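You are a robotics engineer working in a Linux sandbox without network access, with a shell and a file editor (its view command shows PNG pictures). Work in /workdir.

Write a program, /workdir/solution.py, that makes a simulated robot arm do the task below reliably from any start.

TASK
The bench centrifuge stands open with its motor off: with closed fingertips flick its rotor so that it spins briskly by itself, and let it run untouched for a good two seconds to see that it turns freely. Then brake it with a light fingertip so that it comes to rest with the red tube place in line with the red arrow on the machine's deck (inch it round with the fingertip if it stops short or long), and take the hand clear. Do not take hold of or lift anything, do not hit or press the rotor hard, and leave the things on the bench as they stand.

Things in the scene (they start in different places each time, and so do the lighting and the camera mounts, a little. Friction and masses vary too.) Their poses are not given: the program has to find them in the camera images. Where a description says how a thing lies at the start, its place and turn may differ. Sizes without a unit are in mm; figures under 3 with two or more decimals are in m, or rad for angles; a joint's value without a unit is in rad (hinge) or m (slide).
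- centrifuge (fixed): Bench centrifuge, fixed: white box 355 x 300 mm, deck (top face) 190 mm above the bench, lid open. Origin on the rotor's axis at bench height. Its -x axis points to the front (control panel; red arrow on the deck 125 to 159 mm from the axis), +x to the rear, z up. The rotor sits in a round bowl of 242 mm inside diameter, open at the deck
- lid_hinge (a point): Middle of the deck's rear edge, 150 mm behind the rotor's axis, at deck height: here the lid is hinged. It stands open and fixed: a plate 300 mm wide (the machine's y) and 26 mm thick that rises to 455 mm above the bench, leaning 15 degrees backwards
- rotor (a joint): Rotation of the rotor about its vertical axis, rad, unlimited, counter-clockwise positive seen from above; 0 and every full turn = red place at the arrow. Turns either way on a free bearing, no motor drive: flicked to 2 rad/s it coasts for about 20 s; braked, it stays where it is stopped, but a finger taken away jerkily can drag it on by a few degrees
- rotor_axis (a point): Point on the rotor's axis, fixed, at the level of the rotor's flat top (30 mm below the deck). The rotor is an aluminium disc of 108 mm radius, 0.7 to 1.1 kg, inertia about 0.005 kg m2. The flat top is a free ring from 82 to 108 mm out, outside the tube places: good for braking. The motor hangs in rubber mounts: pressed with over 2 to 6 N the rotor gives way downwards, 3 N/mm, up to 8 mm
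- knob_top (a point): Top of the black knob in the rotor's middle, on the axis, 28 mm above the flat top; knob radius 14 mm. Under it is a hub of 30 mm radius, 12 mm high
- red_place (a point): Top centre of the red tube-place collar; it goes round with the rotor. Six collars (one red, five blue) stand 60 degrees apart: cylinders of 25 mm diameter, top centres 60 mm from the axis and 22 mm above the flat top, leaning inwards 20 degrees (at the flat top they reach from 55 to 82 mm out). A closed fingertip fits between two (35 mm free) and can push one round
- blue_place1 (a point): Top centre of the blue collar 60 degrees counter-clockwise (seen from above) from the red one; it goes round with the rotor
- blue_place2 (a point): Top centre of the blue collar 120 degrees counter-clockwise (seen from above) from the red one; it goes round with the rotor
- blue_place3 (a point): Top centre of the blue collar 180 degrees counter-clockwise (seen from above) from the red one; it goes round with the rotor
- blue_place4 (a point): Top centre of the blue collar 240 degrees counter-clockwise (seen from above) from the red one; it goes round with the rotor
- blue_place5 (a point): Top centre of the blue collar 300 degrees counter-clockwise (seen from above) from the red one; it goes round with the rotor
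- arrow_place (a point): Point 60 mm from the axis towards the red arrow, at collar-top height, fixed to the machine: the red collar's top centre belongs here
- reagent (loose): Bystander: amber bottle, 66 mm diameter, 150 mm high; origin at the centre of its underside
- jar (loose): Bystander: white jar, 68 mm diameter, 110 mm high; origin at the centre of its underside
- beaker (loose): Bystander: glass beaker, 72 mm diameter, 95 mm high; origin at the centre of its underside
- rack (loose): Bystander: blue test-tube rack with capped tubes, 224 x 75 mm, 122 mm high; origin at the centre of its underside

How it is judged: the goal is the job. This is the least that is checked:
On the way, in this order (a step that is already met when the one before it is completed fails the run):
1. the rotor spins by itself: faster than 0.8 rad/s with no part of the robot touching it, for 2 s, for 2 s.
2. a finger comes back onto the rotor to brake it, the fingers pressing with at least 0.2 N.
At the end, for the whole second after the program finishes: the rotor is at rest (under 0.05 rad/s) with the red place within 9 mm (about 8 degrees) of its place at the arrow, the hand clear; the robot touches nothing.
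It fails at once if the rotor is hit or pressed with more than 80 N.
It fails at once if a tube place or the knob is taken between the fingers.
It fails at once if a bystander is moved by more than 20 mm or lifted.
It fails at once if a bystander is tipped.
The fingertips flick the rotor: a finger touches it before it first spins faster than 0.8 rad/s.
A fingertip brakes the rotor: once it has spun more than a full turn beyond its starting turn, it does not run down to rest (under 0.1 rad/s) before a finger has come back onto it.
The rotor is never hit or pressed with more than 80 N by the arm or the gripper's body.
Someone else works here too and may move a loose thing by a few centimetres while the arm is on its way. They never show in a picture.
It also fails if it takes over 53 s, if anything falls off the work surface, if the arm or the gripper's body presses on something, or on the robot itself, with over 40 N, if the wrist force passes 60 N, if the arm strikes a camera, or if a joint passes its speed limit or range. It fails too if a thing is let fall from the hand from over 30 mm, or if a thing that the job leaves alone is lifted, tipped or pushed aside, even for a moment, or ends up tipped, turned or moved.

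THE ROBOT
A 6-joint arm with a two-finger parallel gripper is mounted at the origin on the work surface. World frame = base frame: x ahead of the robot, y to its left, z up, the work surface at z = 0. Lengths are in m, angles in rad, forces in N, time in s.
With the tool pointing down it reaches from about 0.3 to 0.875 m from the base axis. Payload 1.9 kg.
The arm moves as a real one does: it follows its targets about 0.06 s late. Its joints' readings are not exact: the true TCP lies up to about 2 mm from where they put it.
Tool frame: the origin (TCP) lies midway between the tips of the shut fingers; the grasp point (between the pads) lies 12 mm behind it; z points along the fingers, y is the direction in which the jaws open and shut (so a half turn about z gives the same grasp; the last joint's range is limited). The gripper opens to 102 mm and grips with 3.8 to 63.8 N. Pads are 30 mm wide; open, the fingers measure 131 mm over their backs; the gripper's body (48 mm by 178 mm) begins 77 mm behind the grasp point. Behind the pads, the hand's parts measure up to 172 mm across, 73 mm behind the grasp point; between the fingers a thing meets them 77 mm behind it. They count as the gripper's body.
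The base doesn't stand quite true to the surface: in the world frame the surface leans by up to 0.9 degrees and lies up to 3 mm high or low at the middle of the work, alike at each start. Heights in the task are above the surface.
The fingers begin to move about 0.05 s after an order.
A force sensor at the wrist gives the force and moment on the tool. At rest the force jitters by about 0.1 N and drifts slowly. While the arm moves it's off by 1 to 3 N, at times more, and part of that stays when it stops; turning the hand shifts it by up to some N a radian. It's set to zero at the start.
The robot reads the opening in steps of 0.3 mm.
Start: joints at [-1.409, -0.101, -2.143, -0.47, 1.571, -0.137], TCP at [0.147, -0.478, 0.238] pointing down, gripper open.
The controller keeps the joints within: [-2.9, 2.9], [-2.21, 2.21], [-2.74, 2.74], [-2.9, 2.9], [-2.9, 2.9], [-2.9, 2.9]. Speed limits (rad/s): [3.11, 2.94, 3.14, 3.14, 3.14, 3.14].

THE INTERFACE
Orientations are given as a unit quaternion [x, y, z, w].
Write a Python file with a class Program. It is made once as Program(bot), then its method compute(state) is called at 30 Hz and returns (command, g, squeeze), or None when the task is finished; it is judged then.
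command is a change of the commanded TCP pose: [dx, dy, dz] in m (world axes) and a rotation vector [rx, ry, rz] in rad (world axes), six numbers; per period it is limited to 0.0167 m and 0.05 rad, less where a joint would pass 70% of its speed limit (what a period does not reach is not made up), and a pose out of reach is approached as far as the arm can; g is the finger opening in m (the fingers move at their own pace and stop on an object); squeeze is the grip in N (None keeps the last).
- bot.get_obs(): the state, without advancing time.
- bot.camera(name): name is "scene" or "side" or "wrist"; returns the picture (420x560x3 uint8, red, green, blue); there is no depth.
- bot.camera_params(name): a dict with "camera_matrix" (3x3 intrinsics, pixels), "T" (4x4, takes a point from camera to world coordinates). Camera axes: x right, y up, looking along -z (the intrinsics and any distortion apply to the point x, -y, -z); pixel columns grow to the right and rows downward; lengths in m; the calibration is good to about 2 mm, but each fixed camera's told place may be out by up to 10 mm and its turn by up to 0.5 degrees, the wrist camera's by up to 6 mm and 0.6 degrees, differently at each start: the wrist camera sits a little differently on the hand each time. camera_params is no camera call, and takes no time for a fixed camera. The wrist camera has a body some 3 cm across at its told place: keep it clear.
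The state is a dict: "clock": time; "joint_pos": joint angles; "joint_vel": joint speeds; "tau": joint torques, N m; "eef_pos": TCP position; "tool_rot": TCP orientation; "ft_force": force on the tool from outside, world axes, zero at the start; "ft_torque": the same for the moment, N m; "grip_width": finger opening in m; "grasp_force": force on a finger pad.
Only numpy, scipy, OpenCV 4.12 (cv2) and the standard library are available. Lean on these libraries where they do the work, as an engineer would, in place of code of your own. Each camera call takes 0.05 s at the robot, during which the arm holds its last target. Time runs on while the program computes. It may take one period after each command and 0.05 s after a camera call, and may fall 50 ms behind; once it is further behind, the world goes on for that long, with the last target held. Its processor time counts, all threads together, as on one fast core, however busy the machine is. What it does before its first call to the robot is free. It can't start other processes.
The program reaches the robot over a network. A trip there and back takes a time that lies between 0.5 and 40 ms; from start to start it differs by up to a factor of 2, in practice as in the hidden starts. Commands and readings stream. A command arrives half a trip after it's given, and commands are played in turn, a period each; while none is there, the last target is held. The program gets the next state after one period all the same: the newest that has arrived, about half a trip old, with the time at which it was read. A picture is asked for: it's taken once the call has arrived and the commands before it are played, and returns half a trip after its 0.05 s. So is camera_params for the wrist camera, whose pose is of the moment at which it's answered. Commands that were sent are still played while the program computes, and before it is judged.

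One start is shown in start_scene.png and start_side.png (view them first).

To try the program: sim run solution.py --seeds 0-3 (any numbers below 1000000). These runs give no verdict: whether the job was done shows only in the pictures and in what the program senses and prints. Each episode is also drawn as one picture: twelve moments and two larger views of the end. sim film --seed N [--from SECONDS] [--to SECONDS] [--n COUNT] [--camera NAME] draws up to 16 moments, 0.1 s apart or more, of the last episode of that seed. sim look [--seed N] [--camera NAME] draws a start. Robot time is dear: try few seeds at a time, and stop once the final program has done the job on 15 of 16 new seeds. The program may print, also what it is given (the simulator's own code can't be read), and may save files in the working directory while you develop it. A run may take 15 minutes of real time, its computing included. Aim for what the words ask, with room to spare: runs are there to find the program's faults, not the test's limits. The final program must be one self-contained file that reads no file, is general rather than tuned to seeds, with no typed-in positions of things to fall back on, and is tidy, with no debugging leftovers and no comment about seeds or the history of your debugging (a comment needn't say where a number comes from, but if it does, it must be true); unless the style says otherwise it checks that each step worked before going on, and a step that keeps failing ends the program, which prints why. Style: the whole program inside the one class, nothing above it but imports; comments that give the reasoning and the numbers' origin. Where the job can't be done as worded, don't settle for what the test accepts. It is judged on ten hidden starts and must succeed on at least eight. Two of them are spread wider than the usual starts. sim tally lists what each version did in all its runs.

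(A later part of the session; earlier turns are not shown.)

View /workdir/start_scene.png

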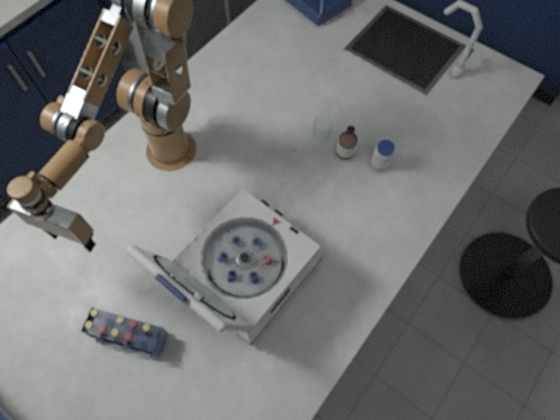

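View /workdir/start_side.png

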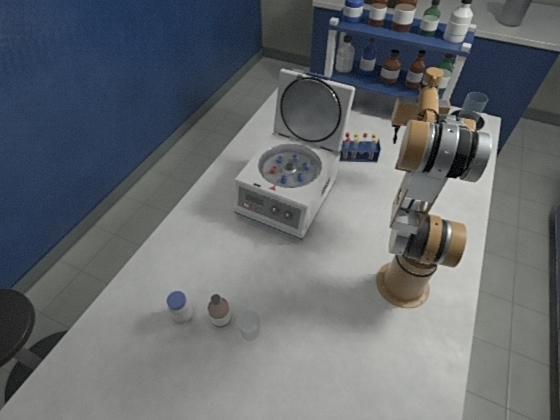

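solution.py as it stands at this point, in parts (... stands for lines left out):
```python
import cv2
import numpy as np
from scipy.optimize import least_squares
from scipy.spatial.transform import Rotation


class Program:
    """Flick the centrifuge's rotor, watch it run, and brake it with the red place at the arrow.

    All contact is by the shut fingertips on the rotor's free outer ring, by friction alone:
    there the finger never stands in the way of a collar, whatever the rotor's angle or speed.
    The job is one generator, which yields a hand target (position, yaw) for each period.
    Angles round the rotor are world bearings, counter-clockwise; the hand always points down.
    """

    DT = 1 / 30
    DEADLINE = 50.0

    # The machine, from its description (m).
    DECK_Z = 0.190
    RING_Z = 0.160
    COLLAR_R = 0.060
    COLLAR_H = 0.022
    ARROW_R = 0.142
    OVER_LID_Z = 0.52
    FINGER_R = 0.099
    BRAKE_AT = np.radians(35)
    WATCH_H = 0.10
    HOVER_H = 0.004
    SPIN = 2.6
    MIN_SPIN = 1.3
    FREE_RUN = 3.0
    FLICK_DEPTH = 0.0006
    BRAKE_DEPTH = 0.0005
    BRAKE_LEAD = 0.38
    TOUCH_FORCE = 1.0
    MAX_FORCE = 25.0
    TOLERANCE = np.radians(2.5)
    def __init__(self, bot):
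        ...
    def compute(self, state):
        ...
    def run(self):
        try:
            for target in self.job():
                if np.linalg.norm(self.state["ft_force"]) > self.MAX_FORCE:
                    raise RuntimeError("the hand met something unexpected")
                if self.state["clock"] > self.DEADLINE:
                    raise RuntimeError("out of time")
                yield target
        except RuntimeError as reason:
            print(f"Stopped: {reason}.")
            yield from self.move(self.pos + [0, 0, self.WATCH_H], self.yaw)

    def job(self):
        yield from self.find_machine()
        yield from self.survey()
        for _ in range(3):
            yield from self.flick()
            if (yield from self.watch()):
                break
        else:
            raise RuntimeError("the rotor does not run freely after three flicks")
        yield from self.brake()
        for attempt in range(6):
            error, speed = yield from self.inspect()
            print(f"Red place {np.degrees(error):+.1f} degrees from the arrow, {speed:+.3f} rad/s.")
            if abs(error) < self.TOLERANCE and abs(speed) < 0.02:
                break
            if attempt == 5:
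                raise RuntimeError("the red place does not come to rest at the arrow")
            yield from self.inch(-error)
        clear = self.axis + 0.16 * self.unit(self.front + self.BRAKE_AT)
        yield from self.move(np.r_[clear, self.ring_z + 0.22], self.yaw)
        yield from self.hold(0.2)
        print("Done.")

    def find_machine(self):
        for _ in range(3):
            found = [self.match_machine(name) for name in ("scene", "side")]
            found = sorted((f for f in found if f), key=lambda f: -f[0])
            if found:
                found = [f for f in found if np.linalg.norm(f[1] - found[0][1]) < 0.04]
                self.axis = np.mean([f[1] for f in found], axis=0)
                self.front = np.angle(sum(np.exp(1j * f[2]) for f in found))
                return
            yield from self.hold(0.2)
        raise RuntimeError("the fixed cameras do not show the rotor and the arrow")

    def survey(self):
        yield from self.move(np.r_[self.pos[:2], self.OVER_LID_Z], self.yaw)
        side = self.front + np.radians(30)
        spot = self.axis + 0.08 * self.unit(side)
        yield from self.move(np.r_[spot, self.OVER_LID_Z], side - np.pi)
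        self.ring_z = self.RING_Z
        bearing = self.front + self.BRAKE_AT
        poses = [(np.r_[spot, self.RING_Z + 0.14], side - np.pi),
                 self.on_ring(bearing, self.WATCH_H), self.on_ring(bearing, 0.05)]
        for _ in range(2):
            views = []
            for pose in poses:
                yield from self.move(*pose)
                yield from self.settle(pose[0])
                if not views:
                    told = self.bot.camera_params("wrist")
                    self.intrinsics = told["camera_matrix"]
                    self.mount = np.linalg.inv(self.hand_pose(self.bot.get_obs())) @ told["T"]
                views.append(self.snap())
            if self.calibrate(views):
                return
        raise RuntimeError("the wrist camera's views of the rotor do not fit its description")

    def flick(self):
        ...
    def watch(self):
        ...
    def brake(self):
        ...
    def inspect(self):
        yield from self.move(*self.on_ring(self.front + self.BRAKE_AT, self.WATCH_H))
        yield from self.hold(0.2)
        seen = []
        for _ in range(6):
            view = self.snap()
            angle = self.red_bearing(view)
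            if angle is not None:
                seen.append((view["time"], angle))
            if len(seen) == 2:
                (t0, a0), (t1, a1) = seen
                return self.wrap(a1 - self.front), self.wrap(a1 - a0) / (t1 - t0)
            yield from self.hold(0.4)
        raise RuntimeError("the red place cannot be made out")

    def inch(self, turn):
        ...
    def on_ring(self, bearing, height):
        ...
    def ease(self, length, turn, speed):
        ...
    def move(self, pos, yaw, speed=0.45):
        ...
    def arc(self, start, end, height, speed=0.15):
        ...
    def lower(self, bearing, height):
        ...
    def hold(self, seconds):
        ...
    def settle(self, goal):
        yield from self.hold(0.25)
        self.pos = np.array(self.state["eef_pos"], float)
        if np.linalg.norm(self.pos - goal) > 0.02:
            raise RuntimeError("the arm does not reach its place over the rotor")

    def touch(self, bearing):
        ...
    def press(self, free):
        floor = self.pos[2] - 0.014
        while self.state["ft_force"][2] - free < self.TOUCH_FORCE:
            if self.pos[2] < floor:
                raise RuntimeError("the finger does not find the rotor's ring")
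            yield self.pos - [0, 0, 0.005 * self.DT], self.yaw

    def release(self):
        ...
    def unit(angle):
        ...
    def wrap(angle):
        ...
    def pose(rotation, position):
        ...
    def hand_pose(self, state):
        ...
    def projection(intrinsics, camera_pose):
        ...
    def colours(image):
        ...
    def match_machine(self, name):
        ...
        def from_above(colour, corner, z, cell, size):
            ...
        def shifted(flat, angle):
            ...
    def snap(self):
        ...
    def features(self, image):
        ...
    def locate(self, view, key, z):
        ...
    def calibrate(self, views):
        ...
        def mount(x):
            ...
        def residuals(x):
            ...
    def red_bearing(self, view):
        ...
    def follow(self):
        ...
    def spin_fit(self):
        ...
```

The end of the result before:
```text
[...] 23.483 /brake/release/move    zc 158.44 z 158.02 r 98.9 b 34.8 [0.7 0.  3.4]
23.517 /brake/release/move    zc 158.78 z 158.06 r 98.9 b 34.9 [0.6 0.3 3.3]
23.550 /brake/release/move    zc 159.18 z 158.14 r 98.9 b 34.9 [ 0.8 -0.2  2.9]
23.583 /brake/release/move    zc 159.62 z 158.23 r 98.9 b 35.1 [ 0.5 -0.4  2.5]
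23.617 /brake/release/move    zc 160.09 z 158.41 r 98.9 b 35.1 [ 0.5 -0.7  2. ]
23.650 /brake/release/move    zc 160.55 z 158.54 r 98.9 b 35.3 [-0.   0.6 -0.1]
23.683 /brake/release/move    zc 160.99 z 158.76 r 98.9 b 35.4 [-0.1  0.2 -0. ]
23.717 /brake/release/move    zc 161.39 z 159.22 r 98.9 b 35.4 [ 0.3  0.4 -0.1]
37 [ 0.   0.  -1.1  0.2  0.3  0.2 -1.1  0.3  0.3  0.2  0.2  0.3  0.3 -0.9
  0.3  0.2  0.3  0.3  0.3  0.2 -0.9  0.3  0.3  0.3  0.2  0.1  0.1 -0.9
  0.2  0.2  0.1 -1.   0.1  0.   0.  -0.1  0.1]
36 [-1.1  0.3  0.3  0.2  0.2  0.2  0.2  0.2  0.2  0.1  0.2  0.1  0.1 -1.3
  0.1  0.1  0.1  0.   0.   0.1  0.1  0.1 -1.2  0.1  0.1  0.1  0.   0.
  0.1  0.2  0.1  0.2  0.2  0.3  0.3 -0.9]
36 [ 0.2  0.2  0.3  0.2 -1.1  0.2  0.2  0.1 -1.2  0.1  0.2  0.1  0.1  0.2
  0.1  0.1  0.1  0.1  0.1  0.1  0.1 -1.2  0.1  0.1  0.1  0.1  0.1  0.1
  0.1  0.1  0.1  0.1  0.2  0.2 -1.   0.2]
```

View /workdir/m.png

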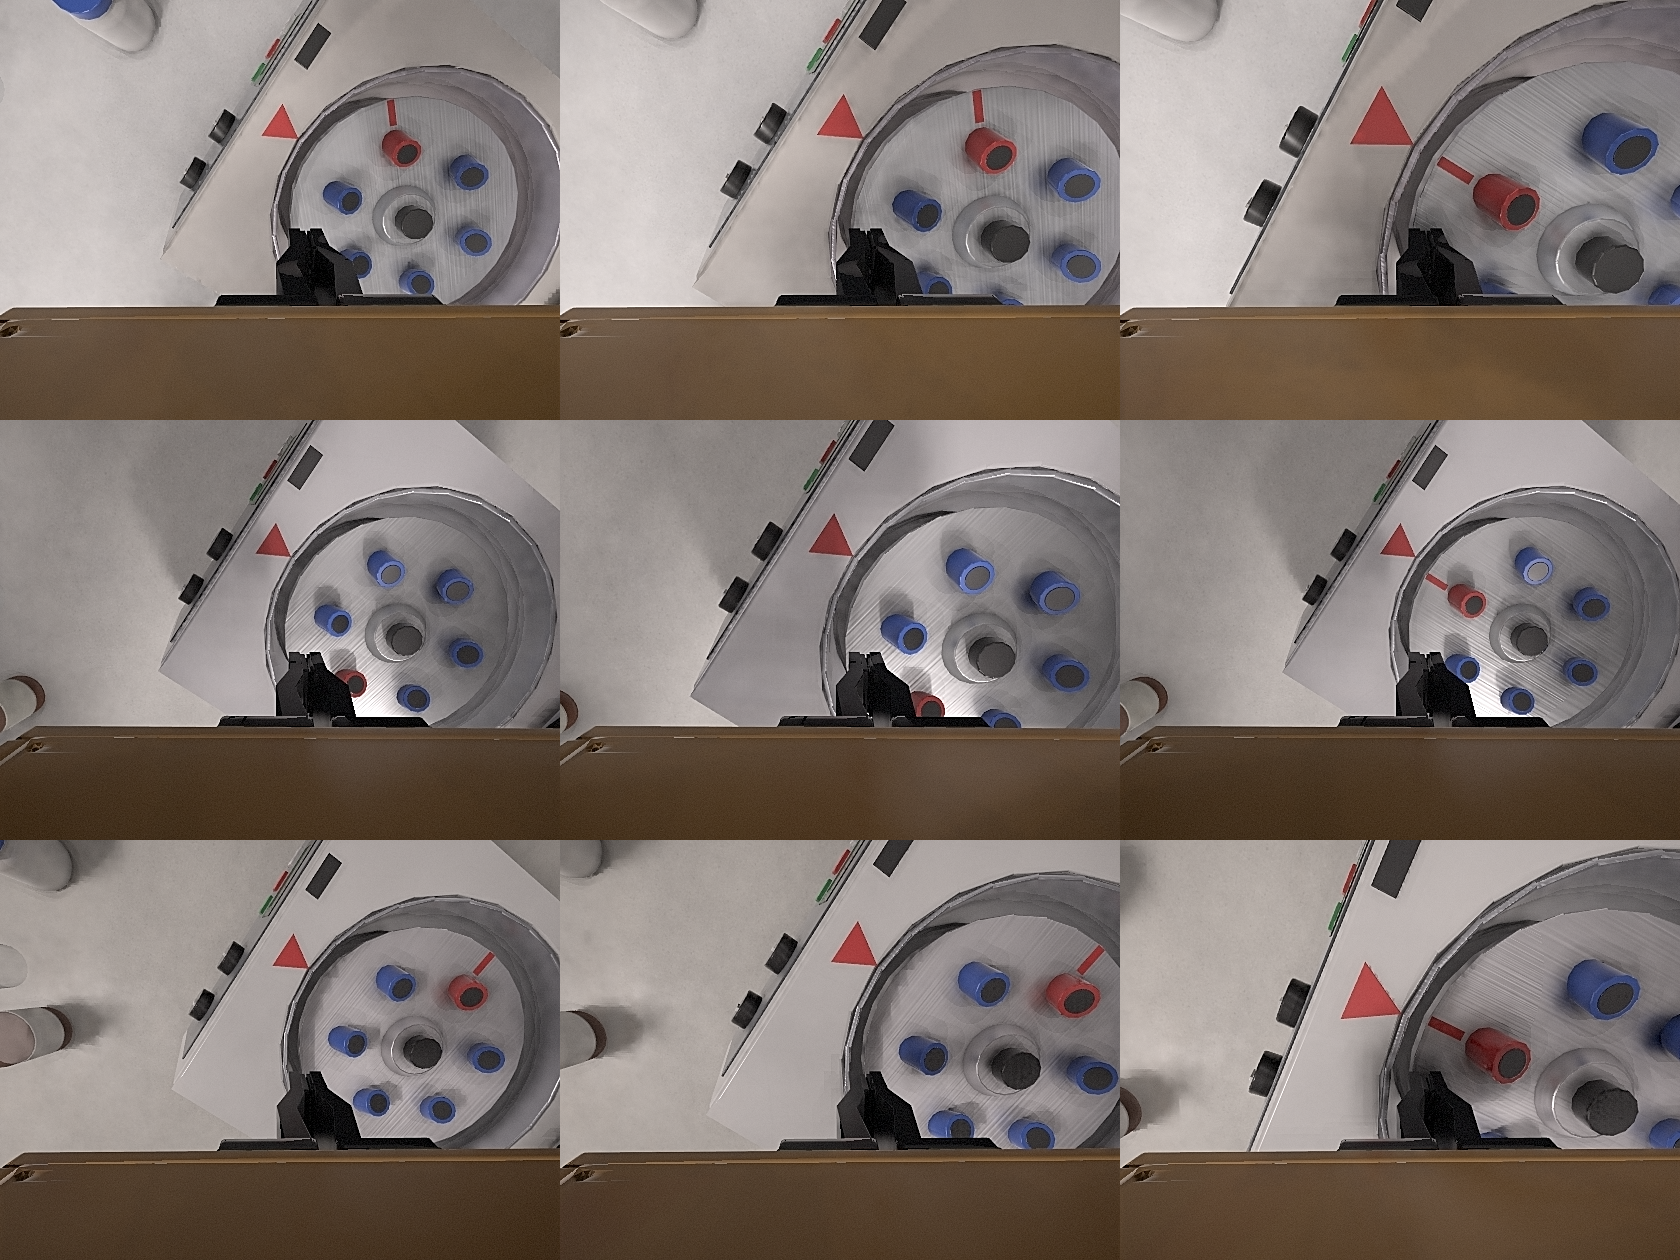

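```bash
cd /workdir; cat > solution.py <<'E'
import cv2
import numpy as np
from scipy.optimize import least_squares
from scipy.spatial.transform import Rotation


class Program:
    """Flick the centrifuge's rotor, watch it run, and brake it with the red place at the arrow.

    All contact is by the shut fingertips on the rotor's free outer ring, by friction alone:
    there the finger never stands in a collar's way, whatever the rotor's angle or speed.
    The job is one generator, which yields a hand target (position, yaw) for each period.
    The hand always points down. A "bearing" is a world direction from the rotor's axis,
    counter-clockwise; a "height" is taken from the ring. Units are m, rad, s and N.
    """

    DT = 1 / 30
    # Of the 53 s allowed: a round of inching and the retreat take up to 10 s, giving up 2 s.
    LAST_INCH = 42.0
    DEADLINE = 50.5

    # The machine, from its description.
    DECK_Z = 0.190
    RING_Z = 0.160
    COLLAR_R = 0.060
    COLLAR_H = 0.022
    ARROW_R = 0.142                 # midway between 125 and 159 mm
    OVER_LID_Z = 0.52               # the lid's top edge is at 0.455

    # The shut tip is about 20 mm thick along the jaws' axis (measured in wrist pictures). With that
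    # axis radial it has some 7 mm to spare towards both the collars (82 mm) and the wall (121 mm).
    FINGER_R = 0.099
    # Braking this far past the arrow keeps hand and arm away from the lid, and puts the arrow
    # and the oncoming red place on the wrist camera's side of the fingers.
    BRAKE_AT = np.radians(35)
    WATCH_H = 0.12                  # from here the gripper's body hides no collar
    HOVER_H = 0.004

    SPIN = 2.6                      # 0.26 m/s at the finger, half of what may be commanded
    MIN_SPIN = 1.3                  # still brisk, and many seconds from running down
    FREE_RUN = 3.0                  # "a good two seconds", with room to spare
    # Commanded depths below first contact. The rubber mounts keep the force to a few newtons.
    FLICK_DEPTH = 0.0006
    BRAKE_DEPTH = 0.0005
    # From the first command of the braking dab to contact (0.33 s in force logs), plus the skid.
    BRAKE_LEAD = 0.39
    TOUCH_FORCE = 1.0               # over the sensor's jitter, under the mounts' 2 N preload
    MAX_FORCE = 25.0                # well over any intended contact, well under the limits
    TOLERANCE = np.radians(2.5)     # a third of the 8 degrees allowed
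    AT_REST = 0.02                  # under half of the 0.05 rad/s allowed

    def __init__(self, bot):
        self.bot = bot
        self.state = bot.get_obs()
        self.pos = np.array(self.state["eef_pos"], float)       # the commanded pose
        self.rot = Rotation.from_quat(self.state["tool_rot"])
        tool_x = self.rot.apply([1, 0, 0])
        self.yaw = np.arctan2(tool_x[1], tool_x[0])
        self.upward = []            # the last few readings of the upward force on the hand
        self.intrinsics = None      # of the wrist camera
        self.mount = None           # its pose on the hand
        self.axis = None            # the rotor's axis (x, y)
        self.front = None           # the arrow's bearing
        self.ring_z = self.RING_Z   # the ring's level as seen
        self.contacts = []          # the ring's level as felt: (bearing, z), sorted
        self.track = []             # the running red place: (time, unwrapped bearing)
        self.steps = self.run()

    def compute(self, state):
        self.state = state
        self.upward = self.upward[-3:] + [state["ft_force"][2]]
        target = next(self.steps, None)
        if target is None:
            return None
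        pos, yaw = target
        rot = Rotation.from_euler("xz", [np.pi, yaw])
        command = np.r_[pos - self.pos, (rot * self.rot.inv()).as_rotvec()]
        self.pos, self.rot, self.yaw = np.array(pos, float), rot, yaw
        return command, 0.0, 15.0   # the fingers stay shut throughout

    # ------------------------------------------------------------------ the job

    def run(self):
        """Play the job under a force and time watch; on failure say why and lift the hand."""
        try:
            for target in self.job():
                if np.linalg.norm(self.state["ft_force"]) > self.MAX_FORCE:
                    raise RuntimeError("the hand met something unexpected")
                if self.state["clock"] > self.DEADLINE:
                    raise RuntimeError("out of time")
                yield target
        except RuntimeError as reason:
            print(f"Stopped: {reason}.")
            yield from self.move(self.pos + [0, 0, 0.1], self.yaw)

    def job(self):
        yield from self.find_machine()
        yield from self.survey()
        for _ in range(3):
            yield from self.flick()
            if (yield from self.watch()):
                break
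        else:
            raise RuntimeError("the rotor does not run freely after three flicks")
        yield from self.brake()
        yield from self.align()
        clear = self.axis + 0.16 * self.unit(self.front + self.BRAKE_AT)
        yield from self.move(np.r_[clear, self.ring_z + 0.22], self.yaw)
        yield from self.hold(0.2)
        print("Done: the red place rests at the arrow and the hand is clear.")

    def find_machine(self):
        """Find axis and arrow with the fixed cameras, to a centimetre or two."""
        for _ in range(3):
            matches = [self.match_machine(name) for name in ("scene", "side")]
            matches = sorted((m for m in matches if m), key=lambda m: -m[0])
            if matches:
                # Average the cameras if they agree, else trust the better match.
                matches = [m for m in matches if np.linalg.norm(m[1] - matches[0][1]) < 0.04]
                self.axis = np.mean([m[1] for m in matches], axis=0)
                self.front = np.angle(sum(np.exp(1j * m[2]) for m in matches))
                return
            yield from self.hold(0.2)
        raise RuntimeError("the fixed cameras do not show the rotor and the arrow")

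    def survey(self):
        """Cross over the lid and measure the rotor closely with the wrist camera.

        The camera's told place may be 6 mm out, nearly all the room the finger has. Views at two
        hand turns about 90 degrees apart and at two heights separate that error from the axis.
        """
        side = self.front + np.radians(30)
        spot = self.axis + 0.08 * self.unit(side)       # puts the camera about over the axis
        yield from self.move(np.r_[self.pos[:2], self.OVER_LID_Z], self.yaw)
        yield from self.move(np.r_[spot, self.OVER_LID_Z], side - np.pi)
        if self.state["grip_width"] > 0.003:
            raise RuntimeError("the fingers did not shut")
        home = self.front + self.BRAKE_AT
        poses = [(np.r_[spot, self.RING_Z + 0.14], side - np.pi),
                 self.on_ring(home, self.WATCH_H), self.on_ring(home, 0.05)]
        for _ in range(2):
            views = []
            for pos, yaw in poses:
                yield from self.move(pos, yaw)
                yield from self.settle()
                if self.mount is None:
                    told = self.bot.camera_params("wrist")
                    self.intrinsics = told["camera_matrix"]
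                    self.mount = np.linalg.inv(self.hand_pose(self.bot.get_obs())) @ told["T"]
                views.append(self.snap())
            if self.calibrate(views):
                return
        raise RuntimeError("the wrist camera's views of the rotor do not fit its description")

    def flick(self):
        """Sweep the ring counter-clockwise, and lift off at full speed so as not to slow it."""
        # Per period: 0.4 s speeding up in contact, 0.1 s lifting off, 0.2 s slowing in the air.
        rates = self.SPIN * np.r_[np.linspace(0, 1, 13)[1:], 1, 1, 1, np.linspace(1, 0, 7)[1:]]
        lifts = np.r_[np.zeros(12), 0.0015, 0.005, 0.009, np.linspace(0.013, 0.025, 6)]
        end = self.front + self.BRAKE_AT
        start = end - rates.sum() * self.DT
        # The bench may lean 0.9 degrees, 1.6 mm over the stroke: feel the level at both its ends.
        if self.contacts:
            yield from self.lower(end, self.HOVER_H)
        else:
            yield from self.lower(end, 0.007)           # the seen level may be 3 mm out
            yield from self.touch(end)
            yield from self.move(*self.on_ring(end, self.HOVER_H), speed=0.015)
        yield from self.arc(end, start, self.HOVER_H, speed=0.15)
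        yield from self.touch(start)
        for bearing, lift in zip(start + np.cumsum(rates) * self.DT, lifts):
            pos, yaw = self.on_ring(bearing, lift - self.FLICK_DEPTH)
            yield pos, min(yaw, self.yaw + 0.048)       # the hand may turn 0.05 rad a period
        yield from self.move(*self.on_ring(end, self.WATCH_H))

    def watch(self):
        """Let the rotor run untouched; return whether it was seen to keep a brisk pace."""
        yield from self.hold(0.15)
        self.track = []
        began = self.state["clock"]
        while self.state["clock"] < began + self.FREE_RUN:
            self.follow()
            yield from self.hold(self.DT)
        if len(self.track) < 8:
            return False
        times = np.array([self.track[0][0], self.track[-1][0]])
        first, last = self.spin_fit().deriv()(times)
        print(f"Free run: {first:.2f} to {last:.2f} rad/s over {np.ptp(times):.1f} s.")
        return last > self.MIN_SPIN and np.ptp(times) > 2.0

    def brake(self):
        """Hover over the ring and dab it, timed so that the red place stops at the arrow."""
        home = self.front + self.BRAKE_AT
        yield from self.lower(home, self.HOVER_H)
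        yield from self.hold(0.15)
        goal = None
        while True:
            fit = self.spin_fit()
            then = self.state["clock"] + self.BRAKE_LEAD
            angle, speed = fit(then), fit.deriv()(then)
            if goal is None:
                goal = angle + (self.front - angle) % (2 * np.pi)
            # Should it be running down, brake wherever it is: the finger has to stop it.
            if speed < 0.6 or goal - angle < speed * self.DT / 2:
                break
            if goal - angle > speed * 0.25:             # a picture any later would delay the dab
                self.follow()
            yield from self.hold(self.DT)
        free = np.mean(self.upward)
        for height in np.linspace(self.HOVER_H, -self.BRAKE_DEPTH, 9)[1:]:
            yield self.on_ring(home, height)
        yield from self.hold(0.2)
        yield from self.press(free)
        yield from self.hold(0.3)
        yield from self.release()

    def align(self):
        """Check with the finger off that the red place rests at the arrow; inch it until it does."""
        drag, left_at = 0.0, None
        while True:
            error, speed = yield from self.inspect()
            print(f"Red place {np.degrees(error):+.1f} degrees from the arrow, {speed:+.3f} rad/s.")
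            if abs(error) < self.TOLERANCE and abs(speed) < self.AT_REST:
                return
            if self.state["clock"] > self.LAST_INCH:
                raise RuntimeError("no time is left to bring the red place closer to the arrow")
            # What a lifting finger drags the rotor on by repeats, so aim off by as much.
            if left_at is not None:
                drag = np.clip(error - left_at, -np.radians(4), np.radians(4))
            left_at = yield from self.inch(error, aim=-drag)

    def inspect(self):
        """Return the red place's angle past the arrow and its speed, from two pictures."""
        for bearing in (self.front + self.BRAKE_AT, self.front):    # the fingers may hide it from one
            yield from self.move(*self.on_ring(bearing, self.WATCH_H))
            yield from self.hold(0.15)
            seen = []
            for _ in range(3):
                view = self.snap()
                angle = self.red_bearing(view)
                if angle is not None:
                    seen.append((view["time"], angle))
                if len(seen) == 2:
                    (t0, a0), (t1, a1) = seen
                    return self.wrap(a1 - self.front), self.wrap(a1 - a0) / (t1 - t0)
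                yield from self.hold(0.4)
        raise RuntimeError("the red place cannot be made out")

    def inch(self, error, aim):
        """Draw the ring round until the red place is `aim` past the arrow.

        Returns how far past the arrow it was just before the finger lifted, None if not seen.
        """
        # Strokes keep to the 60 degrees of ring that the flick has felt out.
        turn = np.clip(aim - error, -np.pi / 3, np.pi / 3)
        home = self.front + self.BRAKE_AT
        start, end = (home - turn, home) if turn > 0 else (home, home + turn)
        yield from self.move(*self.on_ring(start, 0.04))            # 10 mm over the deck
        yield from self.lower(start, self.HOVER_H)
        yield from self.touch(start)
        for _ in range(3):          # take up slip and slack by eye while the finger is still down
            yield from self.arc(start, end, -self.BRAKE_DEPTH, speed=0.07)
            yield from self.hold(0.25)
            angle = self.red_bearing(self.snap())
            error = None if angle is None else self.wrap(angle - self.front)
            if error is None or not np.radians(0.7) < abs(aim - error) < np.radians(8):
                break
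            start, end = end, end + aim - error
        yield from self.release()
        yield from self.move(self.pos + [0, 0, 0.035], self.yaw)
        return error

    # ------------------------------------------------------------------ motion

    def on_ring(self, bearing, height):
        """The hand's target over the ring at this bearing, with the jaws' axis radial."""
        z = np.interp(bearing, *zip(*self.contacts)) if self.contacts else self.ring_z
        return np.r_[self.axis + self.FINGER_R * self.unit(bearing), z + height], bearing - np.pi / 2

    def ease(self, length, turn, speed):
        """Progress from 0 to 1 per period with least jerk.

        This curve peaks at 1.875 L/T in speed and 5.77 L/T^2 in acceleration. The turn rate stays
        under the 1.5 rad/s that may be commanded, and 0.6 m/s^2 keeps the overshoot small.
        """
        seconds = max(1.875 * length / speed, 1.875 * abs(turn) / 1.45, np.sqrt(5.77 * length / 0.6))
        u = np.linspace(0, 1, int(seconds / self.DT) + 3)[1:]
        return u ** 3 * (10 - 15 * u + 6 * u ** 2)

    def move(self, pos, yaw, speed=0.45):
        pos0, yaw0 = self.pos, self.yaw
        for u in self.ease(np.linalg.norm(pos - pos0), yaw - yaw0, speed):
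            yield pos0 + u * (pos - pos0), yaw0 + u * (yaw - yaw0)

    def arc(self, start, end, height, speed):
        for u in self.ease(abs(end - start) * self.FINGER_R, end - start, speed):
            yield self.on_ring(start + u * (end - start), height)

    def lower(self, bearing, height):
        """Go down in two stages, so that the arm's overshoot cannot reach the ring."""
        yield from self.move(*self.on_ring(bearing, height + 0.006))
        yield from self.move(*self.on_ring(bearing, height), speed=0.04)

    def hold(self, seconds):
        for _ in range(round(seconds / self.DT)):
            yield self.pos, self.yaw

    def settle(self):
        """Let the arm come to rest, check that it arrived, and count on from where it really is."""
        yield from self.hold(0.25)
        turn = (Rotation.from_quat(self.state["tool_rot"]) * self.rot.inv()).magnitude()
        if np.linalg.norm(self.state["eef_pos"] - self.pos) > 0.02 or turn > 0.05:
            raise RuntimeError("the arm does not reach its place over the rotor")
        self.pos = np.array(self.state["eef_pos"], float)

    def touch(self, bearing):
        """Feel for the ring from just above it, and note its level at this bearing."""
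        yield from self.hold(0.3)   # the force reading shifts in every move: take its zero at rest
        yield from self.press(np.mean(self.upward))
        # At 5 mm/s the command has run 0.5 mm past first contact in the 0.1 s it takes to be felt.
        others = [c for c in self.contacts if abs(c[0] - bearing) > 0.2]
        self.contacts = sorted(others + [(bearing, self.pos[2] + 0.0005)])

    def press(self, free):
        """Creep down at 5 mm/s until the upward force stays TOUCH_FORCE over its `free` reading."""
        floor = self.pos[2] - 0.014
        while True:
            if self.upward[-1] - free > self.TOUCH_FORCE:
                yield from self.hold(0.13)              # noise does not last, contact does
                if np.mean(self.upward) - free > self.TOUCH_FORCE:
                    return
            if self.pos[2] < floor:
                raise RuntimeError("the finger does not find the rotor's ring")
            yield self.pos - [0, 0, 0.005 * self.DT], self.yaw

    def release(self):
        """Take the finger off without setting the rotor going again.

        As the joints reverse, the tip wanders about 1 mm sideways before it rises, and the rotor
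        coasts on at that pace. So the first 2.5 mm are lifted at only 2.5 mm/s.
        """
        for _ in range(30):
            yield self.pos + [0, 0, 0.0025 * self.DT], self.yaw
        yield from self.move(self.pos + [0, 0, 0.002], self.yaw, speed=0.015)

    # ------------------------------------------------------------------ geometry

    @staticmethod
    def unit(angle):
        return np.stack([np.cos(angle), np.sin(angle)], axis=-1)

    @staticmethod
    def wrap(angle):
        return (angle + np.pi) % (2 * np.pi) - np.pi

    @staticmethod
    def pose(rotation, position):
        matrix = np.eye(4)
        matrix[:3, :3], matrix[:3, 3] = rotation.as_matrix(), position
        return matrix

    def hand_pose(self, state):
        return self.pose(Rotation.from_quat(state["tool_rot"]), state["eef_pos"])

    @staticmethod
    def projection(intrinsics, camera_pose):
        """World to pixels, for a camera that looks along -z with y up."""
        return intrinsics @ np.diag([1, -1, -1]) @ np.linalg.inv(camera_pose)[:3]

    @staticmethod
    def plane(origin, z, cell=1.0):
        """Grid coordinates on a level plane to homogeneous world coordinates."""
        return np.array([[cell, 0, origin[0]], [0, cell, origin[1]], [0, 0, z], [0, 0, 1]])

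    # ------------------------------------------------------------------ vision

    @staticmethod
    def colours(image):
        """Redness and blueness, as shares of the brightness so that the lighting matters little.

        Unequal green and blue count against red, which rules out the orange arm and amber bottle.
        """
        r, g, b = cv2.split(cv2.GaussianBlur(image, (3, 3), 0).astype(np.float32))
        total = r + g + b + 30      # the offset damps the noise in dark pixels
        return (r - np.maximum(g, b) - abs(g - b)) / total, (b - np.maximum(r, g)) / total

    def match_machine(self, name):
        """Look for one red and five blue collars in a fixed camera's picture, then for the arrow.

        Returns (score of at most 6, axis, the arrow's bearing), or None.
        """
        params = self.bot.camera_params(name)
        projection = self.projection(params["camera_matrix"], params["T"])
        red, blue = (np.clip((c - 0.015) / 0.06, 0, 1) for c in self.colours(self.bot.camera(name)))

        def from_above(colour, corner, z, cell, size):
            flat = cv2.warpPerspective(colour, projection @ self.plane(corner, z, cell), size,
                                       flags=cv2.INTER_LINEAR | cv2.WARP_INVERSE_MAP)
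            return cv2.GaussianBlur(flat, (0, 0), 0.0055 / cell)    # about half a collar's radius

        # Search the bench ahead of the robot on a 4 mm grid, at half the collars' height,
        # where their centres lie 64 mm (16 cells) from the axis.
        corner, cell, width, height, reach = np.array([0.1, -0.7]), 0.004, 225, 350, 16
        reds, blues = (from_above(c, corner, self.RING_Z + self.COLLAR_H / 2, cell, (width, height))
                       for c in (red, blue))

        def shifted(flat, angle):
            i, j = reach + np.rint(reach * self.unit(angle)).astype(int)
            return flat[j:j + height - 2 * reach, i:i + width - 2 * reach]

        score, axis = -np.inf, None
        for phase in np.radians(np.arange(0, 60, 5)):
            places = phase + np.arange(6) * np.pi / 3
            # Blue in the gaps or in the middle counts against, which rules out the blue rack.
            hexagon = sum(shifted(blues, a) - shifted(blues, a + np.pi / 6) for a in places)
            hexagon -= blues[reach:-reach, reach:-reach]
            for a in places:
                _, peak, _, at = cv2.minMaxLoc(hexagon - shifted(blues, a) + shifted(reds, a))
                if peak > score:
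                    score, axis = peak, corner + (np.array(at) + reach) * cell

        deck = from_above(red, axis - 0.2, self.DECK_Z, 0.002, (201, 201))
        y, x = np.mgrid[-100:101, -100:101] * 0.002
        deck[abs(np.hypot(x, y) - self.ARROW_R) > 0.02] = 0
        _, arrow, _, (i, j) = cv2.minMaxLoc(deck)
        if score < 2.0 or arrow < 0.15:
            return None
        return score, axis, np.arctan2(y[j, i], x[j, i])

    def snap(self):
        """Take a wrist picture; return its features with the time and the hand's pose."""
        image = self.bot.camera("wrist")
        state = self.bot.get_obs()
        return {"time": state["clock"], "hand": self.hand_pose(state), **self.features(image)}

    def features(self, image):
        """Find the collars' bores (round holes in red or blue) and red triangles, in pixels.

        A bore's centre is its collar's top centre, from whatever side the collar is seen.
        """
        bores, is_red, triangles = [], [], []
        for red, colour in zip((True, False), self.colours(image)):
            mask = (colour > 0.05).astype(np.uint8)
            contours, tree = cv2.findContours(mask, cv2.RETR_CCOMP, cv2.CHAIN_APPROX_NONE)
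            for k, contour in enumerate(contours):
                m = cv2.moments(contour)
                area = m["m00"]
                if not 80 < area < 2500:    # spans bores and arrow from 0.15 to 0.3 m away
                    continue
                centre = (m["m10"] / area, m["m01"] / area)
                if tree[0, k, 3] >= 0:      # it has a parent, so it is a hole
                    if area > 0.6 * np.pi * cv2.minEnclosingCircle(contour)[1] ** 2:
                        bores.append(centre)
                        is_red.append(red)
                elif red and area > 0.75 * cv2.minEnclosingTriangle(contour.astype(np.float32))[0]:
                    triangles.append(centre)
        return {"bores": np.reshape(bores, (-1, 2)), "is_red": np.array(is_red, bool),
                "triangles": np.reshape(triangles, (-1, 2))}

    def locate(self, view, key, z):
        """Cast a view's features onto the level z; return them as x + iy from the rotor's axis."""
        to_pixels = self.projection(self.intrinsics, view["hand"] @ self.mount) @ self.plane(self.axis, z)
        x, y, w = np.linalg.solve(to_pixels, np.c_[view[key], np.ones(len(view[key]))].T)
        return (x + 1j * y) / w

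    def calibrate(self, views):
        """Fit the resting rotor and the camera's mount to the views; return whether they fit."""
        top = self.ring_z + self.COLLAR_H
        sightings, phase = [], None
        for view in views:
            # Tell which bore is which by its angle on a circle fitted to this view alone.
            points = self.locate(view, "bores", top)
            near = abs(points) < 0.1
            if near.sum() < 3:
                continue
            points, pixels = points[near], view["bores"][near]
            centre = least_squares(lambda c: abs(points - complex(*c)) - self.COLLAR_R, [0, 0],
                                   loss="soft_l1", f_scale=0.002).x
            points -= complex(*centre)
            good = abs(abs(points) - self.COLLAR_R) < 0.006
            if phase is None:       # sixth powers of a hexagon's corners all point one way
                phase = np.angle(np.sum(points[good] ** 6)) / 6
            places = np.rint((np.angle(points[good]) - phase) / (np.pi / 3)) * np.pi / 3
            sightings.append((view["hand"], places, pixels[good]))
        if len(sightings) < len(views):
            return False

        # The unknown corrections, by their expected spread (about half the stated bounds where
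        # there are any): axis x and y, level, rotor angle, two slopes, camera shift, camera turn.
        spread = np.r_[0.05, 0.05, 0.004, 0.3, 0.008, 0.008, [0.003] * 3, [0.005] * 3]

        def mount(x):
            return self.mount @ self.pose(Rotation.from_rotvec(x[9:12]), x[6:9])

        def residuals(x):
            errors, camera = [], mount(x)
            for hand, places, pixels in sightings:
                flat = self.COLLAR_R * self.unit(phase + x[3] + places)
                world = np.c_[self.axis + x[:2] + flat, top + x[2] + flat @ x[4:6], np.ones(len(flat))]
                image = world @ self.projection(self.intrinsics, hand @ camera).T
                errors.append((image[:, :2] / image[:, 2:] - pixels).ravel() / 0.5)     # half pixels
            return np.concatenate(errors + [x / spread])

        fit = least_squares(residuals, np.zeros(12), x_scale=spread, loss="soft_l1", f_scale=2, ftol=1e-4)
        if np.median(abs(fit.fun[:-12])) > 2:
            return False
        self.axis, self.ring_z, self.mount = self.axis + fit.x[:2], self.ring_z + fit.x[2], mount(fit.x)

        # The arrow has to lie at its radius, near where the fixed cameras saw it.
        deck = self.ring_z + self.DECK_Z - self.RING_Z
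        arrows = np.concatenate([self.locate(view, "triangles", deck) for view in views])
        offsets = self.wrap(np.angle(arrows) - self.front)
        offsets = offsets[(abs(offsets) < 0.3) & (abs(abs(arrows) - self.ARROW_R) < 0.008)]
        if not len(offsets):
            return False
        self.front += np.median(offsets)
        return True

    def red_bearing(self, view):
        """The red place's bearing, averaged over all the collars in view; None if it cannot be told."""
        points = self.locate(view, "bores", self.ring_z + self.COLLAR_H)
        good = abs(abs(points) - self.COLLAR_R) < 0.005
        points, is_red = points[good], view["is_red"][good]
        if is_red.sum() == 1:
            rough = np.angle(points[is_red][0])
        elif len(points) == 5 and not is_red.any():     # red is the one that is missing
            rough = np.angle(-points.sum())
        else:
            return None
        return rough + np.angle(np.sum((points * np.exp(-1j * rough)) ** 6)) / 6

    def follow(self):
        """Add one sighting of the running red place to the track."""
        view = self.snap()
        angle = self.red_bearing(view)
        if angle is None:
            return
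        if self.track:
            # Count whole turns by the fit once it is well founded, before that by the last sighting.
            expected = self.spin_fit()(view["time"]) if len(self.track) > 20 else self.track[-1][1]
            angle = expected + self.wrap(angle - expected)
        self.track.append((view["time"], angle))

    def spin_fit(self):
        """The red place's bearing against time: the bearing slows the rotor almost evenly."""
        return np.polynomial.Polynomial.fit(*np.transpose(self.track), 2)
E
sed -i 's/"""The red place.s bearing against time: the bearing slows the rotor almost evenly."""/"""The red place'"'"'s bearing against time: a parabola, as friction slows the rotor almost evenly."""/' solution.py
sed -i 's/s\.heights/s.contacts/g' wrap.txt
cat >> wrap.txt <<'E'
def _inch(s,error,aim,f=Program.inch):
    r=yield from f(s,error,aim); print('  inch aim %.1f left %s'%(np.degrees(aim),r if r is None else round(np.degrees(r),1))); return r
Program.inch=_inch
E
cat solution.py wrap.txt > dev.py; sim run dev.py --seeds 11,0,9,10
```

```text
seed 11: ran (39.68 s)
  peaks (forces smoothed over 0.04 s; joint_speed as a share of its limit): {'wrist_N': 6.42, 'joint_speed': 0.46}
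  printed:
    cal True [6, 5, 4] [ 0.6458 -0.1126] z 0.1572 front 54.4 t 0.05
    Free run: 2.91 to 2.52 rad/s over 3.0 s.
    Red place +4.6 degrees from the arrow, +0.001 rad/s.
      inch aim -0.0 left 0.3
    Red place +0.4 degrees from the arrow, +0.000 rad/s.
    Done: the red place rests at the arrow and the hand is clear.
    log 646_-113 heights [[0.5207, 0.1572], [1.5607, 0.1585]]
seed 0: ran (38.93 s)
  peaks (forces smoothed over 0.04 s; joint_speed as a share of its limit): {'wrist_N': 7.3, 'joint_speed': 0.49}
  printed:
    cal True [6, 6, 4] [ 0.6209 -0.0332] z 0.1597 front 80.3 t 0.05
    Free run: 2.81 to 2.42 rad/s over 3.0 s.
    Red place +6.7 degrees from the arrow, +0.000 rad/s.
      inch aim -0.0 left -0.1
    Red place +0.3 degrees from the arrow, -0.001 rad/s.
    Done: the red place rests at the arrow and the hand is clear.
    log 621_-33 heights [[0.9723, 0.1582], [2.0123, 0.1596]]
seed 9: ran (18.92 s)
  peaks (forces smoothed over 0.04 s; joint_speed as a share of its limit): {'wrist_N': 0.75, 'joint_speed': 0.44}
  printed:
    cal False [6, 6, 2] [0.612 0.046] z 0.1600 front 101.7 t 0.00
    cal False [6, 6, 2] [0.612 0.046] z 0.1600 front 101.7 t 0.00
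    Stopped: the wrist camera's views of the rotor do not fit its description.
    log 612_46 heights []
seed 10: ran (29.43 s, 0.26 s of it while the program computed)
  peaks (forces smoothed over 0.04 s; joint_speed as a share of its limit): {'wrist_N': 9.04, 'joint_speed': 0.5}
  printed:
    cal True [6, 6, 4] [ 0.5595 -0.0631] z 0.1575 front 80.2 t 0.06
    Free run: 2.64 to 2.13 rad/s over 3.0 s.
    Red place +1.0 degrees from the arrow, -0.003 rad/s.
    Done: the red place rests at the arrow and the hand is clear.
    log 559_-63 heights [[0.97, 0.159], [2.01, 0.1605]]
seed 0 drawn, picture: /workdir/pics/film_22_0.png
seed 9 drawn, picture: /workdir/pics/film_22_9.png
seed 10 drawn, picture: /workdir/pics/film_22_10.png
seed 11 drawn, picture: /workdir/pics/film_22_11.png
4 run
```

```bash
cd /workdir; python3 - <<'E'
import pickle,cv2,numpy as np
from solution import Program as P
d=pickle.load(open('d/r612_46.pkl','rb'))
ims=[];ms=[]
for im,v in list(zip(d['I'],d['V']))[:3]:
    r,b=P.colours(im);im=im.copy()
    for p in v['bores']: cv2.circle(im,tuple(int(x) for x in p),2,(0,255,0),-1)
    ims.append(im);ms.append(np.dstack([np.clip(r*1500,0,255),((r>.05)|(b>.05))*90,np.clip(b*1500,0,255)]).astype(np.uint8))
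cv2.imwrite('m.png',np.vstack([np.hstack(ims),np.hstack(ms)])[...,::-1])
E
```

View /workdir/m.png

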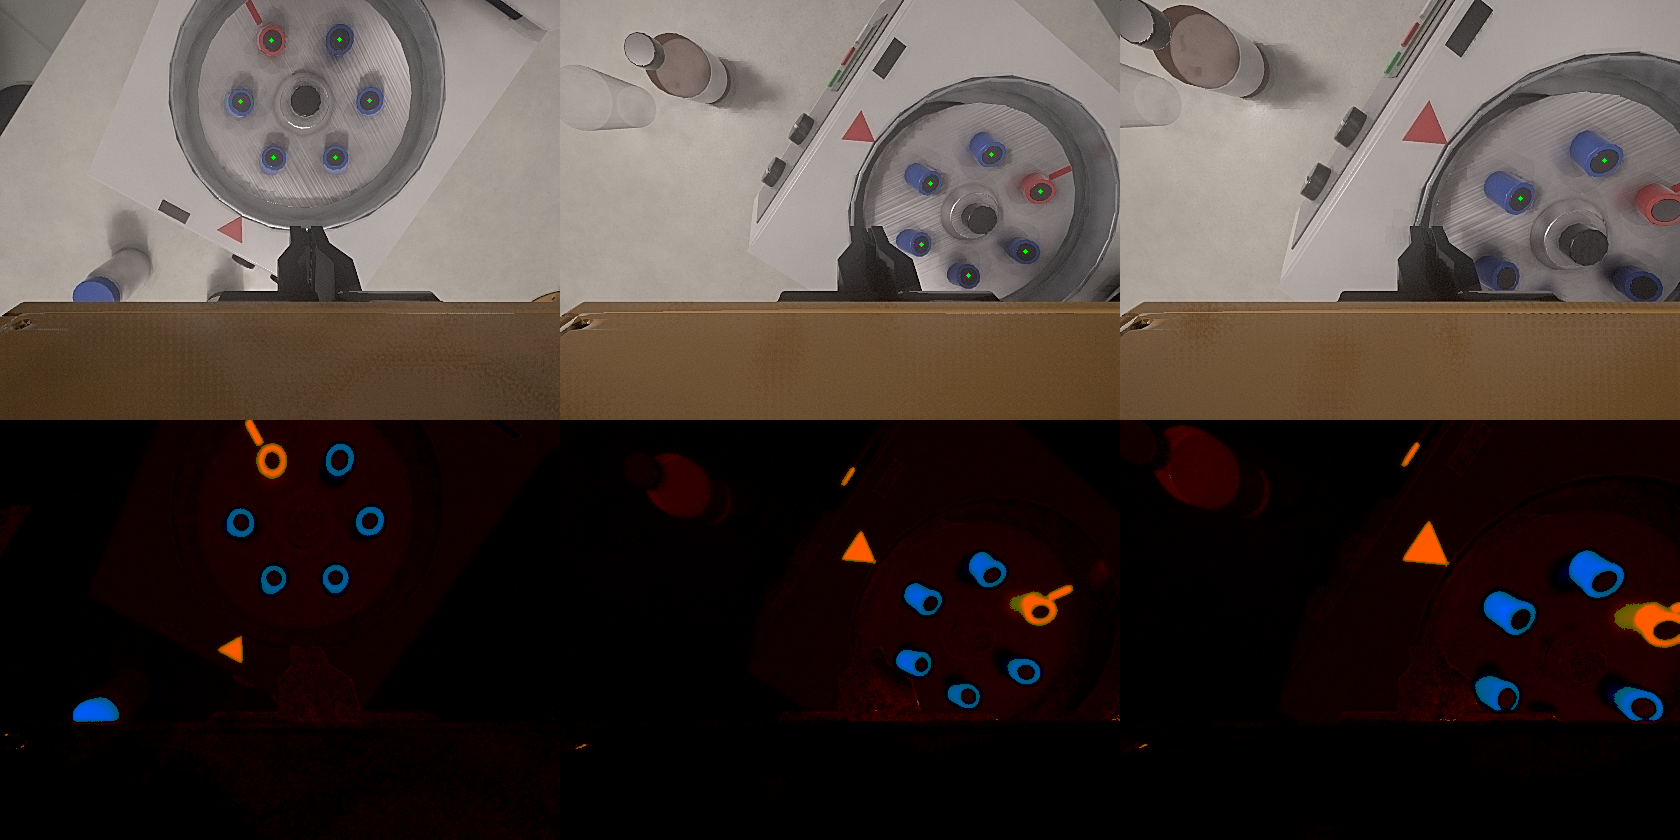

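```bash
cd /workdir; cp solution.py old.py; python3 - <<'E'
s=open('solution.py').read()
def rep(a,b):
    global s
    assert s.count(a)==1,a
    s=s.replace(a,b)
rep('''        r, g, b = cv2.split(cv2.GaussianBlur(image, (3, 3), 0).astype(np.float32))
''','''        # Bench and machine are grey and fill most of the upper two thirds: they give the light's tint.
        sample = image[:280:8, ::8].reshape(-1, 3) + np.float32(1)
        tint = np.median(sample / sample.mean(axis=1, keepdims=True), axis=0)
        r, g, b = (c / t for c, t in zip(cv2.split(cv2.GaussianBlur(image, (3, 3), 0)), tint))
''')
a=s.index("        bores, is_red, triangles = [], [], []");b=s.index('        return {"bores"')
s=s[:a]+'''        bores, is_red, triangles = [], [], []
        for red, colour in zip((True, False), self.colours(image)):
            # Glare breaks a thin rim at a high threshold, a tinted bore fills in at a low one.
            for threshold in (0.05, 0.03, 0.08):
                mask = (colour > threshold).astype(np.uint8)
                contours, tree = cv2.findContours(mask, cv2.RETR_CCOMP, cv2.CHAIN_APPROX_NONE)
                for k, contour in enumerate(contours):
                    area = cv2.contourArea(contour)
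                    if not 80 < area < 2500:    # spans bores and arrow from 0.15 to 0.3 m away
                        continue
                    m = cv2.moments(contour)
                    centre = np.array([m["m10"], m["m01"]]) / m["m00"]
                    if tree[0, k, 3] >= 0:      # it has a parent, so it is a hole
                        is_round = area > 0.6 * np.pi * cv2.minEnclosingCircle(contour)[1] ** 2
                        if is_round and all(np.linalg.norm(centre - bore) > 10 for bore in bores):
                            bores.append(centre)
                            is_red.append(red)
                    elif red and area > 0.75 * cv2.minEnclosingTriangle(np.float32(contour))[0]:
                        triangles.append(centre)
'''+s[b:]
rep('''        poses = [(np.r_[spot, self.RING_Z + 0.14], side - np.pi),
                 self.on_ring(home, self.WATCH_H), self.on_ring(home, 0.05)]
''','''        watch_pos, watch_yaw = self.on_ring(home, self.WATCH_H)
        # The low view is nearer the axis, to keep the collars in frame, and 30 mm over the knob.
        low = np.r_[self.axis + 0.05 * self.unit(home + 0.5), self.RING_Z + 0.06]
        poses = [(np.r_[spot, self.RING_Z + 0.14], side - np.pi), (watch_pos, watch_yaw), (low, watch_yaw)]
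''')
rep('''        if len(sightings) < len(views):
            return False
''','''        # Without two views from different hand turns the camera's shift stays unknown.
        if not any(a[0][:3, 0] @ b[0][:3, 0] < 0.5 for a in sightings for b in sightings):
            return False
''')
rep('''            yield from self.lower(end, 0.007)           # the seen level may be 3 mm out
''','''            yield from self.move(*self.on_ring(end, 0.045))
            yield from self.lower(end, 0.007)           # the seen level may be 3 mm out
''')
rep("BRAKE_LEAD = 0.39","BRAKE_LEAD = 0.405")
open('solution.py','w').write(s)
E
cat > ev.py <<'E'
import pickle,glob,numpy as np,time
from solution import Program as N
from old import Program as O
for f in sorted(glob.glob('d/r*.pkl')):
    d=pickle.load(open(f,'rb'));out=[]
    for C in (O,N):
        p=C.__new__(C);p.axis=d['axis'];p.mount=d['mount'];p.intrinsics=d['K'];p.ring_z=d['ring_z']
        t=time.process_time();F=[{**v,**p.features(im)} for im,v in zip(d['I'],d['V'])];t=(time.process_time()-t)/len(F)
        e=np.concatenate([abs(p.locate(v,'bores',p.ring_z+.022))-.06 for v in F])*1000
        out.append('%s n %.2f red %d/%d err %.2f bad %d %.0fms'%([len(v['bores']) for v in F[:3]],np.mean([len(v['bores']) for v in F]),sum(p.red_bearing(v) is not None for v in F),len(F),np.median(abs(e)),(abs(e)>3).sum(),t*1e3))
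    print(f,*out,sep=' | ')
class B:
    def __init__(s,o): s.o=o
    def camera(s,n): return s.o[n][0]
    def camera_params(s,n): return s.o[n][1]
for f in sorted(glob.glob('d/s*.pkl')):
    p=N.__new__(N);p.bot=B(pickle.load(open(f,'rb')))
    print([(round(m[0],1),m[1].round(3).tolist(),round(float(np.degrees(m[2])))) if m else None for m in map(p.match_machine,('scene','side'))])
print(N.colours(d['I'][0])[0].dtype)
E
python3 ev.py
```

```text
d/r533_64.pkl | [6, 6, 5] n 4.01 red 50/80 err 0.18 bad 0 15ms | [6, 6, 5] n 4.04 red 50/80 err 0.17 bad 0 19ms
d/r559_-63.pkl | [6, 6, 4] n 5.95 red 41/41 err 0.29 bad 0 13ms | [6, 6, 4] n 5.95 red 41/41 err 0.27 bad 0 20ms
d/r564_-46.pkl | [6, 4, 4] n 4.07 red 45/70 err 0.24 bad 0 8ms | [6, 4, 4] n 4.10 red 46/70 err 0.24 bad 0 14ms
d/r589_-21.pkl | [6, 6, 5] n 5.05 red 43/56 err 0.20 bad 0 7ms | [6, 6, 5] n 5.07 red 44/56 err 0.19 bad 0 17ms
d/r612_46.pkl | [6, 6, 2] n 4.67 red 0/6 err 14.60 bad 24 9ms | [6, 6, 3] n 5.00 red 0/6 err 14.60 bad 26 15ms
d/r621_-33.pkl | [6, 6, 4] n 4.63 red 44/62 err 0.22 bad 0 13ms | [6, 6, 4] n 4.68 red 46/62 err 0.22 bad 0 16ms
d/r646_-113.pkl | [6, 5, 4] n 4.24 red 52/76 err 0.26 bad 0 8ms | [6, 5, 4] n 4.25 red 52/76 err 0.24 bad 0 19ms
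[(3.2, [0.612, -0.028], 81), (5.2, [0.608, -0.02], 79)]
[(5.1, [0.6, -0.032], 96), (5.0, [0.604, -0.032], 96)]
[(4.7, [0.548, -0.02], 72), (4.8, [0.56, -0.016], 70)]
[(4.7, [0.592, -0.024], 97), (5.5, [0.584, -0.02], 97)]
[(4.6, [0.596, 0.072], 88), (5.1, [0.6, 0.076], 87)]
[(4.5, [0.648, -0.12], 82), (3.8, [0.648, -0.1], 81)]
[(4.3, [0.564, 0.128], 104), (5.2, [0.568, 0.132], 103)]
[(3.7, [0.568, -0.04], 89), (5.4, [0.564, -0.04], 88)]
[(4.1, [0.548, 0.056], 113), (3.5, [0.528, 0.052], 112)]
[None, (5.1, [0.612, 0.052], 102)]
[(3.0, [0.568, -0.052], 81), (4.1, [0.552, -0.04], 79)]
[(5.3, [0.636, -0.12], 54), (4.4, [0.656, -0.112], 55)]
float32
```

```bash
cd /workdir; sed -i 's/arrow < 0.15/arrow < 0.08/' solution.py; cat solution.py wrap.txt > dev.py; sim run dev.py --seeds 9,100-104 | grep -v drawn
```

```text
seed 9: ran (33.31 s, 0.05 s of it while the program computed)
  peaks (forces smoothed over 0.04 s; joint_speed as a share of its limit): {'wrist_N': 8.1, 'joint_speed': 0.52}
  printed:
    cal True [6, 6, 4] [0.6183 0.0263] z 0.1602 front 101.6 t 0.07
    Free run: 2.63 to 2.27 rad/s over 3.0 s.
    Red place -0.4 degrees from the arrow, -0.001 rad/s.
    Done: the red place rests at the arrow and the hand is clear.
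    log 618_26 heights [[1.3448, 0.159], [2.3848, 0.1603]]
seed 100: ran (32.14 s, 0.21 s of it while the program computed)
  peaks (forces smoothed over 0.04 s; joint_speed as a share of its limit): {'wrist_N': 7.13, 'joint_speed': 0.46}
  printed:
    cal True [6, 6, 5] [ 0.5824 -0.0545] z 0.1597 front 61.6 t 0.05
    Free run: 2.82 to 2.39 rad/s over 3.0 s.
    Red place +1.4 degrees from the arrow, -0.000 rad/s.
    Done: the red place rests at the arrow and the hand is clear.
    log 582_-55 heights [[0.6452, 0.1582], [1.6852, 0.1596]]
seed 101: ran (31.52 s, 0.11 s of it while the program computed)
  peaks (forces smoothed over 0.04 s; joint_speed as a share of its limit): {'wrist_N': 6.6, 'joint_speed': 0.58}
  printed:
    cal True [6, 6, 4] [0.5957 0.0458] z 0.1600 front 130.0 t 0.05
    Free run: 2.41 to 2.06 rad/s over 2.9 s.
    Red place -0.1 degrees from the arrow, -0.002 rad/s.
    Done: the red place rests at the arrow and the hand is clear.
    log 596_46 heights [[1.8403, 0.1605], [2.8803, 0.1613]]
seed 102: ran (36.93 s)
  peaks (forces smoothed over 0.04 s; joint_speed as a share of its limit): {'wrist_N': 8.27, 'joint_speed': 0.57}
  printed:
    cal True [6, 6, 4] [0.547  0.0843] z 0.1565 front 125.7 t 0.07
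    Free run: 2.43 to 2.00 rad/s over 3.0 s.
    Red place -3.6 degrees from the arrow, -0.001 rad/s.
      inch aim -0.0 left -0.4
    Red place +0.2 degrees from the arrow, -0.003 rad/s.
    Done: the red place rests at the arrow and the hand is clear.
    log 547_84 heights [[1.7639, 0.1609], [2.7412, 0.1618]]
seed 103: ran (33.23 s, 0.06 s of it while the program computed)
  peaks (forces smoothed over 0.04 s; joint_speed as a share of its limit): {'wrist_N': 9.36, 'joint_speed': 0.54}
  printed:
    cal True [6, 6, 5] [ 0.4857 -0.1875] z 0.1596 front 79.6 t 0.05
    Free run: 2.57 to 2.06 rad/s over 3.0 s.
    Red place -0.1 degrees from the arrow, -0.001 rad/s.
    Done: the red place rests at the arrow and the hand is clear.
    log 486_-188 heights [[0.9594, 0.1601], [1.9994, 0.1618]]
seed 104: ran (38.25 s)
  peaks (forces smoothed over 0.04 s; joint_speed as a share of its limit): {'wrist_N': 8.38, 'joint_speed': 0.53}
  printed:
    cal True [6, 6, 5] [0.5861 0.04  ] z 0.1601 front 104.6 t 0.04
    Free run: 2.57 to 2.18 rad/s over 3.0 s.
    Red place -3.8 degrees from the arrow, +0.000 rad/s.
      inch aim -0.0 left -0.2
    Red place +0.2 degrees from the arrow, +0.001 rad/s.
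    Done: the red place rests at the arrow and the hand is clear.
    log 586_40 heights [[1.3973, 0.1596], [2.3717, 0.1608]]
6 run
```

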